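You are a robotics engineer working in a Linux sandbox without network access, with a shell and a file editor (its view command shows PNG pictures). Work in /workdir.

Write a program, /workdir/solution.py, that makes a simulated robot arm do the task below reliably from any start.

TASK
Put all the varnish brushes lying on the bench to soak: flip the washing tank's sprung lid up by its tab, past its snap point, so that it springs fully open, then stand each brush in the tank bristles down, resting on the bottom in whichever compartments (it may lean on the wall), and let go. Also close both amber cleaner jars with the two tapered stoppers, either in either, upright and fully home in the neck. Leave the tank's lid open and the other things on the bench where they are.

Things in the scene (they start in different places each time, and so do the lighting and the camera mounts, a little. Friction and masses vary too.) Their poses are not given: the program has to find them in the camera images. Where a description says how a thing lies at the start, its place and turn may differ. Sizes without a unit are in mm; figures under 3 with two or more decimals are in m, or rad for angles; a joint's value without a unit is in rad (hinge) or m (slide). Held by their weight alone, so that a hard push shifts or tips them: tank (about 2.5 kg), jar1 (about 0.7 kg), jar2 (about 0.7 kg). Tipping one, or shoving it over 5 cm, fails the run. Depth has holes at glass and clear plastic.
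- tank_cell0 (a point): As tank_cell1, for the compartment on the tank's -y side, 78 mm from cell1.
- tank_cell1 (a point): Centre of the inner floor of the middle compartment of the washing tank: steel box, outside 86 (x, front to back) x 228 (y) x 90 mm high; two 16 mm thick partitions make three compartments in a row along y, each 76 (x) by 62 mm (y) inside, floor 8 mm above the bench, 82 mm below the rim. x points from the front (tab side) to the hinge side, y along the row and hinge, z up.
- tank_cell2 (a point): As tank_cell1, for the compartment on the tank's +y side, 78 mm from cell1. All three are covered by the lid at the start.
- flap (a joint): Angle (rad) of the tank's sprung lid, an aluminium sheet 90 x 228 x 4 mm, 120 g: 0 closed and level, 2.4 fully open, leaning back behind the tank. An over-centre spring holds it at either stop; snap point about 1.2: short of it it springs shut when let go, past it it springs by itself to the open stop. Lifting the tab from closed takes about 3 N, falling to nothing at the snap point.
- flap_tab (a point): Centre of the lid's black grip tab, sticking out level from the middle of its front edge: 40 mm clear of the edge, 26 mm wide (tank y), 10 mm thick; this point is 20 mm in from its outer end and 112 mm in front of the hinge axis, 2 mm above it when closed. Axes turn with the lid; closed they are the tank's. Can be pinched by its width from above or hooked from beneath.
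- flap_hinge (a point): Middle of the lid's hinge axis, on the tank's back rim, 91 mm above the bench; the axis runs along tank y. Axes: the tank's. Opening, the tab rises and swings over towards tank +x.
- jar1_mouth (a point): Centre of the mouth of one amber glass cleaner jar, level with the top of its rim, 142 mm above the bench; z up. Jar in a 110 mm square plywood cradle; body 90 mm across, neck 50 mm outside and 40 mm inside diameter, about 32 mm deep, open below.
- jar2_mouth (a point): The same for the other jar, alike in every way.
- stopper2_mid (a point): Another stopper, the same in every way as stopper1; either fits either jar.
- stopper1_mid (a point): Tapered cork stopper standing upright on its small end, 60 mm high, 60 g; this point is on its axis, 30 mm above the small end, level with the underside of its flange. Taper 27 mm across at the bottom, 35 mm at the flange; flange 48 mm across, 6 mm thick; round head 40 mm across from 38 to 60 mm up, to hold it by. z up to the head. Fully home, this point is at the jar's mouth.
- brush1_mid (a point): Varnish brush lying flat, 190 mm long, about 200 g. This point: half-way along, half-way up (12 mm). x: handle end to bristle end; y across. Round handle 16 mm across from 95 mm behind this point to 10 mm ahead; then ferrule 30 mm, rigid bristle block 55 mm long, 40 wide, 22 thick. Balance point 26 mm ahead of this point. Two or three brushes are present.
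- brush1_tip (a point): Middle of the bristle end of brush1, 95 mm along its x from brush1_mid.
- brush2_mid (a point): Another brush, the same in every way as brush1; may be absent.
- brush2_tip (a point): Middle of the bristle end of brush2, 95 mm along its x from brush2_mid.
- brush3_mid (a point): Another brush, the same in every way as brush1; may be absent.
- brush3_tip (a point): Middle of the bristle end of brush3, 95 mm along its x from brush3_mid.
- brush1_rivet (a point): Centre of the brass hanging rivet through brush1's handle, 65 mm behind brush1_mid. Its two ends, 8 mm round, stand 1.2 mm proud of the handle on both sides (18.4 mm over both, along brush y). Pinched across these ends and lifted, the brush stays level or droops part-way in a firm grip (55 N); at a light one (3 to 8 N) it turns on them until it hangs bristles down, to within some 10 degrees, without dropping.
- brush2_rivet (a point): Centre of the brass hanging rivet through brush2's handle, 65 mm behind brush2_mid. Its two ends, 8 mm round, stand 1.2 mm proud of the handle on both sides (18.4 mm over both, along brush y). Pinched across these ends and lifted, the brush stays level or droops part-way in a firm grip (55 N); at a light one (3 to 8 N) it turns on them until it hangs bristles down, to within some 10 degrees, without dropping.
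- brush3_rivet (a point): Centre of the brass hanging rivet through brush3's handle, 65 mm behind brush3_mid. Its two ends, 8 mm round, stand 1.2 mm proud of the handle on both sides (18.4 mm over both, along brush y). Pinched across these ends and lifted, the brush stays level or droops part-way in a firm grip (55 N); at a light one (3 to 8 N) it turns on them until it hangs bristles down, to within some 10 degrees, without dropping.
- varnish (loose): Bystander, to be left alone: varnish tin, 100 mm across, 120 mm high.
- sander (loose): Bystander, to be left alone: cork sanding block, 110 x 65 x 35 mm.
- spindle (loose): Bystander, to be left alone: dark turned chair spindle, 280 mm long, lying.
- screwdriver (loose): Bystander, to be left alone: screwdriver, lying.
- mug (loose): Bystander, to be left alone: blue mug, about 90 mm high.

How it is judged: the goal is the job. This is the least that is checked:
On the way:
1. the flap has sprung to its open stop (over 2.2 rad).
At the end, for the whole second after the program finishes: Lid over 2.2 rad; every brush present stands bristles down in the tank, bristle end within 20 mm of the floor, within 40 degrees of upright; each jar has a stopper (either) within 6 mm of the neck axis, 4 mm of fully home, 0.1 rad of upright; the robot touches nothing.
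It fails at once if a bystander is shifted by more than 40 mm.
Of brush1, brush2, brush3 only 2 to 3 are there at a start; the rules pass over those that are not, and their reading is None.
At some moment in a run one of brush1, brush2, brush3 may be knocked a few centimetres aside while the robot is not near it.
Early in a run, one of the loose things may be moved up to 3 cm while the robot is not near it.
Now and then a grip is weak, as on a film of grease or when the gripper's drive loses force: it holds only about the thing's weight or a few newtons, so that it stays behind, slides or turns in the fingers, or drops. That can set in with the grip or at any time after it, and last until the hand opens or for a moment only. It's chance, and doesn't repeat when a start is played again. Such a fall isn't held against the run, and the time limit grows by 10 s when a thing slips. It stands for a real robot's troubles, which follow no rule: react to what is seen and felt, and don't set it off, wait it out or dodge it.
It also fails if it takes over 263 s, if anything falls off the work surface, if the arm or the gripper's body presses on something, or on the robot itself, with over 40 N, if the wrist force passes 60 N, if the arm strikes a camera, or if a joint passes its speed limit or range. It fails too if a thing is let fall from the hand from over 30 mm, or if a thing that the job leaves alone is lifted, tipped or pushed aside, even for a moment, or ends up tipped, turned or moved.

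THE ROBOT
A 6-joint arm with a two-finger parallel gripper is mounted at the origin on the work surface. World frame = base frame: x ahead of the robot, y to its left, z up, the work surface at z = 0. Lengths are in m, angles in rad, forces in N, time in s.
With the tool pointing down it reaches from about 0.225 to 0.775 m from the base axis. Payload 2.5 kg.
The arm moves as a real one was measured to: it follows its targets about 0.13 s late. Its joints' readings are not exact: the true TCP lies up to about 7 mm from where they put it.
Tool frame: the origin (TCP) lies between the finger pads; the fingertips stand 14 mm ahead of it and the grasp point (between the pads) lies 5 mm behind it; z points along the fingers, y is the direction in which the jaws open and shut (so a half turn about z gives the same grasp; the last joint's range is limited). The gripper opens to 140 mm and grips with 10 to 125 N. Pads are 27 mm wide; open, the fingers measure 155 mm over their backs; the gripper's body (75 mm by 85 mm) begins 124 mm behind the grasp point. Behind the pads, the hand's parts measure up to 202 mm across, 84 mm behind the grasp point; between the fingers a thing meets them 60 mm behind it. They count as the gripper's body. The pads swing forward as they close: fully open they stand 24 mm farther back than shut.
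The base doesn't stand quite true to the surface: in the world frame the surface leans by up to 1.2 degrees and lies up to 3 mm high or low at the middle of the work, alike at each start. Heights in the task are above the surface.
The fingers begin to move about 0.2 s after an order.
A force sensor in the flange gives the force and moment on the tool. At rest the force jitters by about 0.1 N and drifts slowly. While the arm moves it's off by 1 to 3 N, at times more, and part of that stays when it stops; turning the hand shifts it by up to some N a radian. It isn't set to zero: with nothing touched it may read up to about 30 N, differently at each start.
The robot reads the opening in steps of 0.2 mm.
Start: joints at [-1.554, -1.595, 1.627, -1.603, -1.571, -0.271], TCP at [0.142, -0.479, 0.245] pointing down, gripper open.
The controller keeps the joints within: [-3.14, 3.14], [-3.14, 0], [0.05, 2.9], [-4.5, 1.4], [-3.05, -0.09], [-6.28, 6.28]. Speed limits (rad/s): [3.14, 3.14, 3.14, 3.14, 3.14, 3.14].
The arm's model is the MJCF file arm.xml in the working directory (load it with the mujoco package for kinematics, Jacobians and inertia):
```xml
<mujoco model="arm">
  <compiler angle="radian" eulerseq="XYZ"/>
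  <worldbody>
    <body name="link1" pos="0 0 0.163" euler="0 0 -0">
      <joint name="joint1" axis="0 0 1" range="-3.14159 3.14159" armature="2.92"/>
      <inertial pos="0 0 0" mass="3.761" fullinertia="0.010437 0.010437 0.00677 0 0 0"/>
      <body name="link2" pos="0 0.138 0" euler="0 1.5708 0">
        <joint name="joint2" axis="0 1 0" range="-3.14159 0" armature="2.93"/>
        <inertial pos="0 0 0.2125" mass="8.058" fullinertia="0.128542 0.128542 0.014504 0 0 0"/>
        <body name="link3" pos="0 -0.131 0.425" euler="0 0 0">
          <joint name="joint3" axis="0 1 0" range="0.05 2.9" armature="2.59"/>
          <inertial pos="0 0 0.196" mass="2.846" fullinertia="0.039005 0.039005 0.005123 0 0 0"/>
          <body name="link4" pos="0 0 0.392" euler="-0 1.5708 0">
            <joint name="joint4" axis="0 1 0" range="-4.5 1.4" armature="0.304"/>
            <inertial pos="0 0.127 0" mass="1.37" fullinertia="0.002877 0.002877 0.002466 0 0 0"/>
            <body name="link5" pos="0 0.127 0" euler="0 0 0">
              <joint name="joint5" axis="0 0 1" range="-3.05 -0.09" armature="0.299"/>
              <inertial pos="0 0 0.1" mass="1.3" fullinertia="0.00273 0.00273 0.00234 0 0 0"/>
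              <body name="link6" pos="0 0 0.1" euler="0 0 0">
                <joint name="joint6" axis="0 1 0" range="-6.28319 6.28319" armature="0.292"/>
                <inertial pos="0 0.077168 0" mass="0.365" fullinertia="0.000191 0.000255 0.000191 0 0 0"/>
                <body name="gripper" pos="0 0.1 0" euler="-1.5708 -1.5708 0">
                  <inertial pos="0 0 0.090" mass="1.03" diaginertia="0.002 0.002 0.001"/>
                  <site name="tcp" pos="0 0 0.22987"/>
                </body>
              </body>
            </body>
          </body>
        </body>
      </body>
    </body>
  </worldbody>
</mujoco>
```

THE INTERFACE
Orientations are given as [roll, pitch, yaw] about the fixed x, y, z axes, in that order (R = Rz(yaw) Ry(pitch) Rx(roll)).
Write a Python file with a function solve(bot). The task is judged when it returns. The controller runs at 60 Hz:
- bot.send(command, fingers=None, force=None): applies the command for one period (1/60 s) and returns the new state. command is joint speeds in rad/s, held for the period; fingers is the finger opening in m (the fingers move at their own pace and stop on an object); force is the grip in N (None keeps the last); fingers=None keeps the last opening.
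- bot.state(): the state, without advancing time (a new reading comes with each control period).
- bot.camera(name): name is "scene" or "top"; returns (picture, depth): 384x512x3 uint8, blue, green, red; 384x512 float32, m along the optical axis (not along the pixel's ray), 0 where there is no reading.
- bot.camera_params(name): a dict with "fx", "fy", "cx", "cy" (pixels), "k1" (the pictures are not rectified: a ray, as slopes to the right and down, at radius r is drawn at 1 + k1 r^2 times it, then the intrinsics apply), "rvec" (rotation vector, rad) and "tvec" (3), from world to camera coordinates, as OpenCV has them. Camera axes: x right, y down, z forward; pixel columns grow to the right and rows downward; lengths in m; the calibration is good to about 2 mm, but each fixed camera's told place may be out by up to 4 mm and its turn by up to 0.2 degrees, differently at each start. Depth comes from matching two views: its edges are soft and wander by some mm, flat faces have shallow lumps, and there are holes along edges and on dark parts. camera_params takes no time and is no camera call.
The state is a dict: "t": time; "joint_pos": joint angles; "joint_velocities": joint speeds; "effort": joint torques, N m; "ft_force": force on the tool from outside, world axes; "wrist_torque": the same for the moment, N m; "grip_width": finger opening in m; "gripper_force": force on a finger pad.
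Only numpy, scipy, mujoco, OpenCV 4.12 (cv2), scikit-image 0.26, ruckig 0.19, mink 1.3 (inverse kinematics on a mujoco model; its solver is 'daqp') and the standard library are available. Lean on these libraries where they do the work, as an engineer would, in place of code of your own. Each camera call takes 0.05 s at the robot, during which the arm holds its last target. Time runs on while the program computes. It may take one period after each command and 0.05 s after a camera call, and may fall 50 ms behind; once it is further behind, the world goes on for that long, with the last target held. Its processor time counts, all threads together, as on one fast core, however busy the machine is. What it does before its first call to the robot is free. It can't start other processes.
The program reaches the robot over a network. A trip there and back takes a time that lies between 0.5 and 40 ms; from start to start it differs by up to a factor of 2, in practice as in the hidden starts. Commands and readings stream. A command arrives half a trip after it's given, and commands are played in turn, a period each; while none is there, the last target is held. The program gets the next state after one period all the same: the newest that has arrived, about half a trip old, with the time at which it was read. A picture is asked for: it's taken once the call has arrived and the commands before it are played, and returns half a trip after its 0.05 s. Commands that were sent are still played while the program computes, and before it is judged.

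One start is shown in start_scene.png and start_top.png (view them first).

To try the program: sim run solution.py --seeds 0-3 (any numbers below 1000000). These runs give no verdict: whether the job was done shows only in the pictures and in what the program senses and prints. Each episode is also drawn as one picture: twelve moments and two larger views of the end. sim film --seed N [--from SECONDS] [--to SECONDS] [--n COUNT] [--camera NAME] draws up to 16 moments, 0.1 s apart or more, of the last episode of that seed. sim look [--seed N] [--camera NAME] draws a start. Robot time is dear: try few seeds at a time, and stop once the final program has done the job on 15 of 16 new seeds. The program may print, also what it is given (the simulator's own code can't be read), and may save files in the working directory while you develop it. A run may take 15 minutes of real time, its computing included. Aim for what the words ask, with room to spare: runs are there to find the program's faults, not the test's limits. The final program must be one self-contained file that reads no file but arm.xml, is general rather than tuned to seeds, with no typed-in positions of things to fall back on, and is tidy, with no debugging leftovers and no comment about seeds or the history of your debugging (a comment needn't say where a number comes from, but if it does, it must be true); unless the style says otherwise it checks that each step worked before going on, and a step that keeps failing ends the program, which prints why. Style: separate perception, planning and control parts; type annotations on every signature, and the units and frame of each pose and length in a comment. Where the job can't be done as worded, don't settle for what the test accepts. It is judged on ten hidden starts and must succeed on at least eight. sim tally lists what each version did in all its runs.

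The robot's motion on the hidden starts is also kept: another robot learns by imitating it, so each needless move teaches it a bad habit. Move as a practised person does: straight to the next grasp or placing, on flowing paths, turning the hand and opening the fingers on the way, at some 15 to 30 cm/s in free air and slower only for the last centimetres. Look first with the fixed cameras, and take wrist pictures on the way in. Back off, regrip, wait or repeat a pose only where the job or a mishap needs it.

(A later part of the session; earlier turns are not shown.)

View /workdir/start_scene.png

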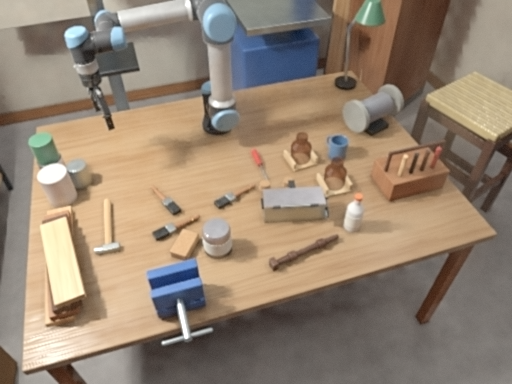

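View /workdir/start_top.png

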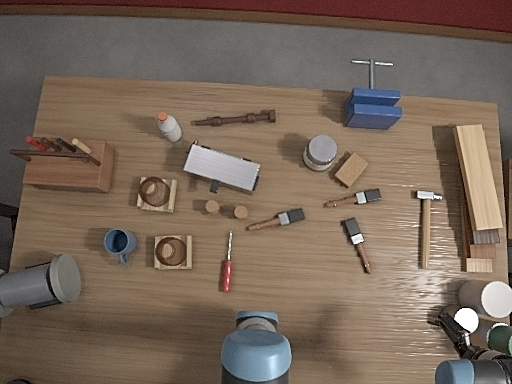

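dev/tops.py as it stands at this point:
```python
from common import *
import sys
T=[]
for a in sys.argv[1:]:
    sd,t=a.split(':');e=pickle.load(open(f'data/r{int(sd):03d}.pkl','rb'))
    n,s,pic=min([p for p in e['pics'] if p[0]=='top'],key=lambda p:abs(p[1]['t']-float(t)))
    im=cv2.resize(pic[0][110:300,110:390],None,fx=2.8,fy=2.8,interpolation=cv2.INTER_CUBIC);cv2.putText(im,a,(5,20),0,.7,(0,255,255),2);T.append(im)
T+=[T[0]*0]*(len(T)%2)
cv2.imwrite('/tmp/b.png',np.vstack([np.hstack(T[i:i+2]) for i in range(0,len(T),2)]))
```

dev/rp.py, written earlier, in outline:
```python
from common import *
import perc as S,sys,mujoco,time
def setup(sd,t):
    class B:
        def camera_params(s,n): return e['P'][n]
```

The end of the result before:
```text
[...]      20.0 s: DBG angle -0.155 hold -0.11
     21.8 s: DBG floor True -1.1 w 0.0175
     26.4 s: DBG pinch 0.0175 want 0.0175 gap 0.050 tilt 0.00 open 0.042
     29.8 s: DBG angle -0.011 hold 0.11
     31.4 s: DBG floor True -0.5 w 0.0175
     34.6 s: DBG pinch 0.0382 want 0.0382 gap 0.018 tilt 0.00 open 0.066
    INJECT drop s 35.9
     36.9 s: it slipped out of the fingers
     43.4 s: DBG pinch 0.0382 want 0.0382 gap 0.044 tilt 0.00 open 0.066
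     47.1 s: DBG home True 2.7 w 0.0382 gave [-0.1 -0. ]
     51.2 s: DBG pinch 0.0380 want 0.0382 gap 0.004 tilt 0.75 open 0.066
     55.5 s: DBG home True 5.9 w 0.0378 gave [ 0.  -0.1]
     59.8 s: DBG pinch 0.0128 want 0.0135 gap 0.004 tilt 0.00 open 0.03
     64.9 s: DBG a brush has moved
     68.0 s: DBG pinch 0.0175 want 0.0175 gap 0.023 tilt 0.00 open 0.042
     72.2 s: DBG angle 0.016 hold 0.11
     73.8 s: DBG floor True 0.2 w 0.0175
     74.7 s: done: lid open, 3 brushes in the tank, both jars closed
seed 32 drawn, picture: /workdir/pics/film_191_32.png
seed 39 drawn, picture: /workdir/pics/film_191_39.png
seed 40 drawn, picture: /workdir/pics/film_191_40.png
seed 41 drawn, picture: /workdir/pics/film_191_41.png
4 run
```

```bash
cd /workdir && python dev/tops.py 39:16.5 39:36.5 39:51 39:83 ; python - <<'E'
import sys;sys.path.insert(0,'dev')
from rp import *
e=pickle.load(open('data/r039.pkl','rb'))
for n,s,p in e['pics']:
    if n=='top' and s['t']>33:
        ey,v,tk,J,P,obs=setup(39,s['t']+.001);S.DBG.clear();B=S.find_flat_brushes(v);st=S.find_stray_brush(v,ey.fresh(v,B));print(round(s['t'],1),st and (st.tip,v.shows(st.outline())),[x for x in S.DBG if x[0]!='flat' or x[3]>1.3])
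E
```

View /tmp/b.png

```text
34.1 None [('flat', np.float64(80.14), np.float64(39.02), np.float64(2.28), np.float64(0.8), np.float64(14.49), array([ 0.58, -0.29,  0.01])), ('flat', np.float64(84.25), np.float64(39.95), np.float64(1.38), np.float64(0.8), np.float64(14.7), array([ 0.47, -0.48,  0.01])), ('flat', np.float64(80.11), np.float64(37.62), np.float64(2.26), np.float64(0.73), np.float64(13.06), array([ 0.4 , -0.2 ,  0.01])), ('stray', np.float32(0.7861315))]
36.3 (array([0.513, 0.039, 0.017]), True) [('flat', np.float64(63.3), np.float64(41.05), np.float64(1.72), np.float64(0.05), np.float64(-0.5), array([0.44, 0.53, 0.01])), ('flat', np.float64(80.14), np.float64(39.02), np.float64(2.28), np.float64(0.8), np.float64(14.49), array([ 0.58, -0.29,  0.01])), ('flat', np.float64(84.25), np.float64(39.95), np.float64(1.38), np.float64(0.8), np.float64(14.7), array([ 0.47, -0.48,  0.01])), ('flat', np.float64(80.11), np.float64(37.62), np.float64(2.26), np.float64(0.73), np.float64(13.06), array([ 0.4 , -0.2 ,  0.01])), ('stray', np.float32(2.0305414)), (0.0, np.float64(0.016820507347830062), np.float64(0.02293209522937941))]
36.8 (array([0.512, 0.039, 0.018]), True) [('flat', np.float64(80.14), np.float64(39.02), np.float64(2.28), np.float64(0.8), np.float64(14.49), array([ 0.58, -0.29,  0.01])), ('flat', np.float64(84.25), np.float64(39.95), np.float64(1.38), np.float64(0.8), np.float64(14.7), array([ 0.47, -0.48,  0.01])), ('flat', np.float64(80.11), np.float64(37.62), np.float64(2.26), np.float64(0.73), np.float64(13.06), array([ 0.4 , -0.2 ,  0.01])), ('stray', np.float32(2.0733395)), (0.0, np.float64(0.01816508478024774), np.float64(0.0215483649959249))]
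36.9 (array([0.515, 0.035, 0.019]), True) [('flat', np.float64(73.46), np.float64(62.41), np.float64(1.47), np.float64(0.16), np.float64(0.23), array([0.65, 0.03, 0.01])), ('flat', np.float64(61.11), np.float64(35.87), np.float64(1.77), np.float64(0.06), np.float64(-0.07), array([0.44, 0.53, 0.01])), ('flat', np.float64(80.14), np.float64(39.02), np.float64(2.28), np.float64(0.8), np.float64(14.49), array([ 0.58, -0.29,  0.01])), ('flat', np.float64(84.25), np.float64(39.95), np.float64(1.38), np.float64(0.8), np.float64(14.7), array([ 0.47, -0.48,  0.01])), ('flat', np.float64(80.11), np.float64(37.62), np.float64(2.26), np.float64(0.73), np.float64(13.06), array([ 0.4 , -0.2 ,  0.01])), ('stray', np.float32(1.875572)), (0.0, np.float64(0.018849136125203985), np.float64(0.01776298712575732))]
40.1 None [('flat', np.float64(80.14), np.float64(39.02), np.float64(2.28), np.float64(0.8), np.float64(14.49), array([ 0.58, -0.29,  0.01])), ('flat', np.float64(84.25), np.float64(39.95), np.float64(1.38), np.float64(0.8), np.float64(14.7), array([ 0.47, -0.48,  0.01])), ('flat', np.float64(80.11), np.float64(37.62), np.float64(2.26), np.float64(0.73), np.float64(13.06), array([ 0.4 , -0.2 ,  0.01])), ('stray', np.float32(0.7813674))]
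45.5 None [('flat', np.float64(61.98), np.float64(36.33), np.float64(1.36), np.float64(0.17), np.float64(-1.42), array([0.45, 0.53, 0.01])), ('flat', np.float64(80.14), np.float64(39.02), np.float64(2.28), np.float64(0.8), np.float64(14.49), array([ 0.58, -0.29,  0.01])), ('flat', np.float64(84.25), np.float64(39.95), np.float64(1.38), np.float64(0.8), np.float64(14.7), array([ 0.47, -0.48,  0.01])), ('flat', np.float64(80.11), np.float64(37.62), np.float64(2.26), np.float64(0.73), np.float64(13.06), array([ 0.4 , -0.2 ,  0.01])), ('stray', np.float32(0.98278886))]
47.0 None [('flat', np.float64(71.53), np.float64(60.48), np.float64(1.34), np.float64(0.08), np.float64(-0.53), array([0.65, 0.03, 0.01])), ('flat', np.float64(80.14), np.float64(39.02), np.float64(2.28), np.float64(0.8), np.float64(14.49), array([ 0.58, -0.29,  0.01])), ('flat', np.float64(84.25), np.float64(39.95), np.float64(1.38), np.float64(0.8), np.float64(14.7), array([ 0.47, -0.48,  0.01])), ('flat', np.float64(80.11), np.float64(37.62), np.float64(2.26), np.float64(0.73), np.float64(13.06), array([ 0.4 , -0.2 ,  0.01])), ('stray', np.float32(1.505899))]
50.4 None [('flat', np.float64(78.29), np.float64(62.34), np.float64(1.31), np.float64(0.09), np.float64(-0.14), array([0.65, 0.03, 0.01])), ('flat', np.float64(80.14), np.float64(39.02), np.float64(2.28), np.float64(0.8), np.float64(14.49), array([ 0.58, -0.29,  0.01])), ('flat', np.float64(84.25), np.float64(39.95), np.float64(1.38), np.float64(0.8), np.float64(14.7), array([ 0.47, -0.48,  0.01])), ('flat', np.float64(80.11), np.float64(37.62), np.float64(2.26), np.float64(0.73), np.float64(13.06), array([ 0.4 , -0.2 ,  0.01])), ('stray', np.float32(0.7990448))]
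50.8 (array([ 0.397, -0.101,  0.017]), True) [('flat', np.float64(65.09), np.float64(35.02), np.float64(1.56), np.float64(0.03), np.float64(-0.9), array([0.44, 0.53, 0.01])), ('flat', np.float64(80.14), np.float64(39.02), np.float64(2.28), np.float64(0.8), np.float64(14.49), array([ 0.58, -0.29,  0.01])), ('flat', np.float64(84.25), np.float64(39.95), np.float64(1.38), np.float64(0.8), np.float64(14.7), array([ 0.47, -0.48,  0.01])), ('flat', np.float64(80.11), np.float64(37.62), np.float64(2.26), np.float64(0.73), np.float64(13.06), array([ 0.4 , -0.2 ,  0.01])), ('stray', np.float32(1.8902788)), (0.0, np.float64(0.016693984365167686), np.float64(0.026365364694890907))]
51.0 (array([ 0.394, -0.101,  0.017]), True) [('flat', np.float64(59.12), np.float64(31.92), np.float64(1.84), np.float64(0.04), np.float64(-0.07), array([0.44, 0.54, 0.01])), ('flat', np.float64(80.14), np.float64(39.02), np.float64(2.28), np.float64(0.8), np.float64(14.49), array([ 0.58, -0.29,  0.01])), ('flat', np.float64(84.25), np.float64(39.95), np.float64(1.38), np.float64(0.8), np.float64(14.7), array([ 0.47, -0.48,  0.01])), ('flat', np.float64(80.11), np.float64(37.62), np.float64(2.26), np.float64(0.73), np.float64(13.06), array([ 0.4 , -0.2 ,  0.01])), ('stray', np.float32(1.8099366)), (0.0, np.float64(0.01666632182181866), np.float64(0.025981516770710637))]
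53.7 None [('flat', np.float64(64.35), np.float64(34.5), np.float64(1.79), np.float64(0.09), np.float64(1.22), array([0.44, 0.54, 0.01])), ('flat', np.float64(80.14), np.float64(39.02), np.float64(2.28), np.float64(0.8), np.float64(14.49), array([ 0.58, -0.29,  0.01])), ('flat', np.float64(84.25), np.float64(39.95), np.float64(1.38), np.float64(0.8), np.float64(14.7), array([ 0.47, -0.48,  0.01])), ('flat', np.float64(80.11), np.float64(37.62), np.float64(2.26), np.float64(0.73), np.float64(13.06), array([ 0.4 , -0.2 ,  0.01])), ('stray', np.float32(1.3085017))]
56.6 None [('flat', np.float64(80.14), np.float64(39.02), np.float64(2.28), np.float64(0.8), np.float64(14.49), array([ 0.58, -0.29,  0.01])), ('flat', np.float64(84.25), np.float64(39.95), np.float64(1.38), np.float64(0.8), np.float64(14.7), array([ 0.47, -0.48,  0.01])), ('flat', np.float64(80.11), np.float64(37.62), np.float64(2.26), np.float64(0.73), np.float64(13.06), array([ 0.4 , -0.2 ,  0.01])), ('stray', np.float32(0.8654229))]
60.6 None [('flat', np.float64(80.14), np.float64(39.02), np.float64(2.28), np.float64(0.8), np.float64(14.49), array([ 0.58, -0.29,  0.01])), ('flat', np.float64(84.25), np.float64(39.95), np.float64(1.38), np.float64(0.8), np.float64(14.7), array([ 0.47, -0.48,  0.01])), ('flat', np.float64(80.11), np.float64(37.62), np.float64(2.26), np.float64(0.73), np.float64(13.06), array([ 0.4 , -0.2 ,  0.01])), ('stray', np.float32(1.1581707))]
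64.0 (array([ 0.394, -0.101,  0.018]), True) [('flat', np.float64(86.09), np.float64(41.05), np.float64(1.45), np.float64(0.09), np.float64(0.01), array([0.66, 0.03, 0.01])), ('flat', np.float64(80.14), np.float64(39.02), np.float64(2.28), np.float64(0.8), np.float64(14.49), array([ 0.58, -0.29,  0.01])), ('flat', np.float64(84.25), np.float64(39.95), np.float64(1.38), np.float64(0.8), np.float64(14.7), array([ 0.47, -0.48,  0.01])), ('flat', np.float64(80.11), np.float64(37.62), np.float64(2.26), np.float64(0.73), np.float64(13.06), array([ 0.4 , -0.2 ,  0.01])), ('stray', np.float32(1.9470273)), (0.0, np.float64(0.018396659200595418), np.float64(0.021756765986277064))]
70.4 (array([ 0.403, -0.1  ,  0.017]), True) [('flat', np.float64(80.14), np.float64(39.02), np.float64(2.28), np.float64(0.8), np.float64(14.49), array([ 0.58, -0.29,  0.01])), ('flat', np.float64(84.25), np.float64(39.95), np.float64(1.38), np.float64(0.8), np.float64(14.7), array([ 0.47, -0.48,  0.01])), ('flat', np.float64(80.11), np.float64(37.62), np.float64(2.26), np.float64(0.73), np.float64(13.06), array([ 0.4 , -0.2 ,  0.01])), ('stray', np.float32(2.0378983)), (0.0, np.float64(0.016916409204690903), np.float64(0.02447353296449855))]
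70.9 (array([ 0.397, -0.1  ,  0.018]), True) [('flat', np.float64(59.17), np.float64(36.11), np.float64(1.85), np.float64(0.03), np.float64(-1.02), array([0.44, 0.53, 0.01])), ('flat', np.float64(80.14), np.float64(39.02), np.float64(2.28), np.float64(0.8), np.float64(14.49), array([ 0.58, -0.29,  0.01])), ('flat', np.float64(84.25), np.float64(39.95), np.float64(1.38), np.float64(0.8), np.float64(14.7), array([ 0.47, -0.48,  0.01])), ('flat', np.float64(80.11), np.float64(37.62), np.float64(2.26), np.float64(0.73), np.float64(13.06), array([ 0.4 , -0.2 ,  0.01])), ('stray', np.float32(1.9463375)), (0.0, np.float64(0.01806663351635302), np.float64(0.022438894933659186))]
71.1 (array([ 0.394, -0.101,  0.017]), True) [('flat', np.float64(80.14), np.float64(39.02), np.float64(2.28), np.float64(0.8), np.float64(14.49), array([ 0.58, -0.29,  0.01])), ('flat', np.float64(84.25), np.float64(39.95), np.float64(1.38), np.float64(0.8), np.float64(14.7), array([ 0.47, -0.48,  0.01])), ('flat', np.float64(80.11), np.float64(37.62), np.float64(2.26), np.float64(0.73), np.float64(13.06), array([ 0.4 , -0.2 ,  0.01])), ('stray', np.float32(1.9049668)), (0.0, np.float64(0.01687443385279375), np.float64(0.023334151707528058))]
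74.0 None [('flat', np.float64(71.82), np.float64(55.9), np.float64(1.43), np.float64(0.17), np.float64(2.2), array([0.66, 0.04, 0.01])), ('flat', np.float64(80.14), np.float64(39.02), np.float64(2.28), np.float64(0.8), np.float64(14.49), array([ 0.58, -0.29,  0.01])), ('flat', np.float64(84.25), np.float64(39.95), np.float64(1.38), np.float64(0.8), np.float64(14.7), array([ 0.47, -0.48,  0.01])), ('flat', np.float64(80.11), np.float64(37.62), np.float64(2.26), np.float64(0.73), np.float64(13.06), array([ 0.4 , -0.2 ,  0.01])), ('stray', np.float32(1.0174654))]
79.5 None [('flat', np.float64(63.58), np.float64(51.84), np.float64(1.43), np.float64(0.22), np.float64(27.35), array([0.66, 0.04, 0.01])), ('flat', np.float64(80.14), np.float64(39.02), np.float64(2.28), np.float64(0.8), np.float64(14.49), array([ 0.58, -0.29,  0.01])), ('flat', np.float64(84.25), np.float64(39.95), np.float64(1.38), np.float64(0.8), np.float64(14.7), array([ 0.47, -0.48,  0.01])), ('flat', np.float64(80.11), np.float64(37.62), np.float64(2.26), np.float64(0.73), np.float64(13.06), array([ 0.4 , -0.2 ,  0.01])), ('stray', np.float32(1.542737))]
81.8 None [('flat', np.float64(60.61), np.float64(39.01), np.float64(1.52), np.float64(0.05), np.float64(0.14), array([0.44, 0.53, 0.01])), ('flat', np.float64(80.14), np.float64(39.02), np.float64(2.28), np.float64(0.8), np.float64(14.49), array([ 0.58, -0.29,  0.01])), ('flat', np.float64(84.25), np.float64(39.95), np.float64(1.38), np.float64(0.8), np.float64(14.7), array([ 0.47, -0.48,  0.01])), ('flat', np.float64(80.11), np.float64(37.62), np.float64(2.26), np.float64(0.73), np.float64(13.06), array([ 0.4 , -0.2 ,  0.01])), ('stray', np.float32(0.85156083))]
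83.2 (array([ 0.397, -0.101,  0.016]), True) [('flat', np.float64(67.13), np.float64(57.14), np.float64(1.41), np.float64(0.15), np.float64(1.74), array([0.65, 0.04, 0.01])), ('flat', np.float64(80.14), np.float64(39.02), np.float64(2.28), np.float64(0.8), np.float64(14.49), array([ 0.58, -0.29,  0.01])), ('flat', np.float64(84.25), np.float64(39.95), np.float64(1.38), np.float64(0.8), np.float64(14.7), array([ 0.47, -0.48,  0.01])), ('flat', np.float64(80.11), np.float64(37.62), np.float64(2.26), np.float64(0.73), np.float64(13.06), array([ 0.4 , -0.2 ,  0.01])), ('stray', np.float32(1.9301776)), (0.0, np.float64(0.01645700042922634), np.float64(0.023967651968406258))]
83.4 None [('flat', np.float64(75.07), np.float64(55.42), np.float64(1.44), np.float64(0.14), np.float64(2.69), array([0.66, 0.04, 0.01])), ('flat', np.float64(60.78), np.float64(37.52), np.float64(1.95), np.float64(0.07), np.float64(0.66), array([0.44, 0.53, 0.01])), ('flat', np.float64(80.14), np.float64(39.02), np.float64(2.28), np.float64(0.8), np.float64(14.49), array([ 0.58, -0.29,  0.01])), ('flat', np.float64(84.25), np.float64(39.95), np.float64(1.38), np.float64(0.8), np.float64(14.7), array([ 0.47, -0.48,  0.01])), ('flat', np.float64(80.11), np.float64(37.62), np.float64(2.26), np.float64(0.73), np.float64(13.06), array([ 0.4 , -0.2 ,  0.01])), ('stray', np.float32(1.1371789))]
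84.7 None [('flat', np.float64(80.14), np.float64(39.02), np.float64(2.28), np.float64(0.8), np.float64(14.49), array([ 0.58, -0.29,  0.01])), ('flat', np.float64(84.25), np.float64(39.95), np.float64(1.38), np.float64(0.8), np.float64(14.7), array([ 0.47, -0.48,  0.01])), ('flat', np.float64(80.11), np.float64(37.62), np.float64(2.26), np.float64(0.73), np.float64(13.06), array([ 0.4 , -0.2 ,  0.01])), ('stray', np.float32(1.4299463))]
85.5 None [('flat', np.float64(80.14), np.float64(39.02), np.float64(2.28), np.float64(0.8), np.float64(14.49), array([ 0.58, -0.29,  0.01])), ('flat', np.float64(84.25), np.float64(39.95), np.float64(1.38), np.float64(0.8), np.float64(14.7), array([ 0.47, -0.48,  0.01])), ('flat', np.float64(80.11), np.float64(37.62), np.float64(2.26), np.float64(0.73), np.float64(13.06), array([ 0.4 , -0.2 ,  0.01])), ('stray', np.float32(0.9358149))]
88.9 (array([ 0.403, -0.1  ,  0.019]), True) [('flat', np.float64(63.45), np.float64(39.57), np.float64(1.69), np.float64(0.08), np.float64(0.24), array([0.44, 0.53, 0.01])), ('flat', np.float64(80.14), np.float64(39.02), np.float64(2.28), np.float64(0.8), np.float64(14.49), array([ 0.58, -0.29,  0.01])), ('flat', np.float64(84.25), np.float64(39.95), np.float64(1.38), np.float64(0.8), np.float64(14.7), array([ 0.47, -0.48,  0.01])), ('flat', np.float64(80.11), np.float64(37.62), np.float64(2.26), np.float64(0.73), np.float64(13.06), array([ 0.4 , -0.2 ,  0.01])), ('stray', np.float32(2.030217)), (0.0, np.float64(0.018634586521662944), np.float64(0.02261504631372524))]
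89.0 None [('flat', np.float64(54.72), np.float64(39.12), np.float64(1.95), np.float64(0.12), np.float64(1.36), array([0.44, 0.54, 0.01])), ('flat', np.float64(80.14), np.float64(39.02), np.float64(2.28), np.float64(0.8), np.float64(14.49), array([ 0.58, -0.29,  0.01])), ('flat', np.float64(84.25), np.float64(39.95), np.float64(1.38), np.float64(0.8), np.float64(14.7), array([ 0.47, -0.48,  0.01])), ('flat', np.float64(80.11), np.float64(37.62), np.float64(2.26), np.float64(0.73), np.float64(13.06), array([ 0.4 , -0.2 ,  0.01])), ('stray', np.float32(1.510303))]
90.4 (array([ 0.397, -0.1  ,  0.018]), False) [('flat', np.float64(60.25), np.float64(42.06), np.float64(1.4), np.float64(0.09), np.float64(0.72), array([0.44, 0.53, 0.01])), ('flat', np.float64(80.14), np.float64(39.02), np.float64(2.28), np.float64(0.8), np.float64(14.49), array([ 0.58, -0.29,  0.01])), ('flat', np.float64(84.25), np.float64(39.95), np.float64(1.38), np.float64(0.8), np.float64(14.7), array([ 0.47, -0.48,  0.01])), ('flat', np.float64(80.11), np.float64(37.62), np.float64(2.26), np.float64(0.73), np.float64(13.06), array([ 0.4 , -0.2 ,  0.01])), ('stray', np.float32(1.9470685)), (0.0, np.float64(0.017850765061526254), np.float64(0.02412608169302468))]
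```

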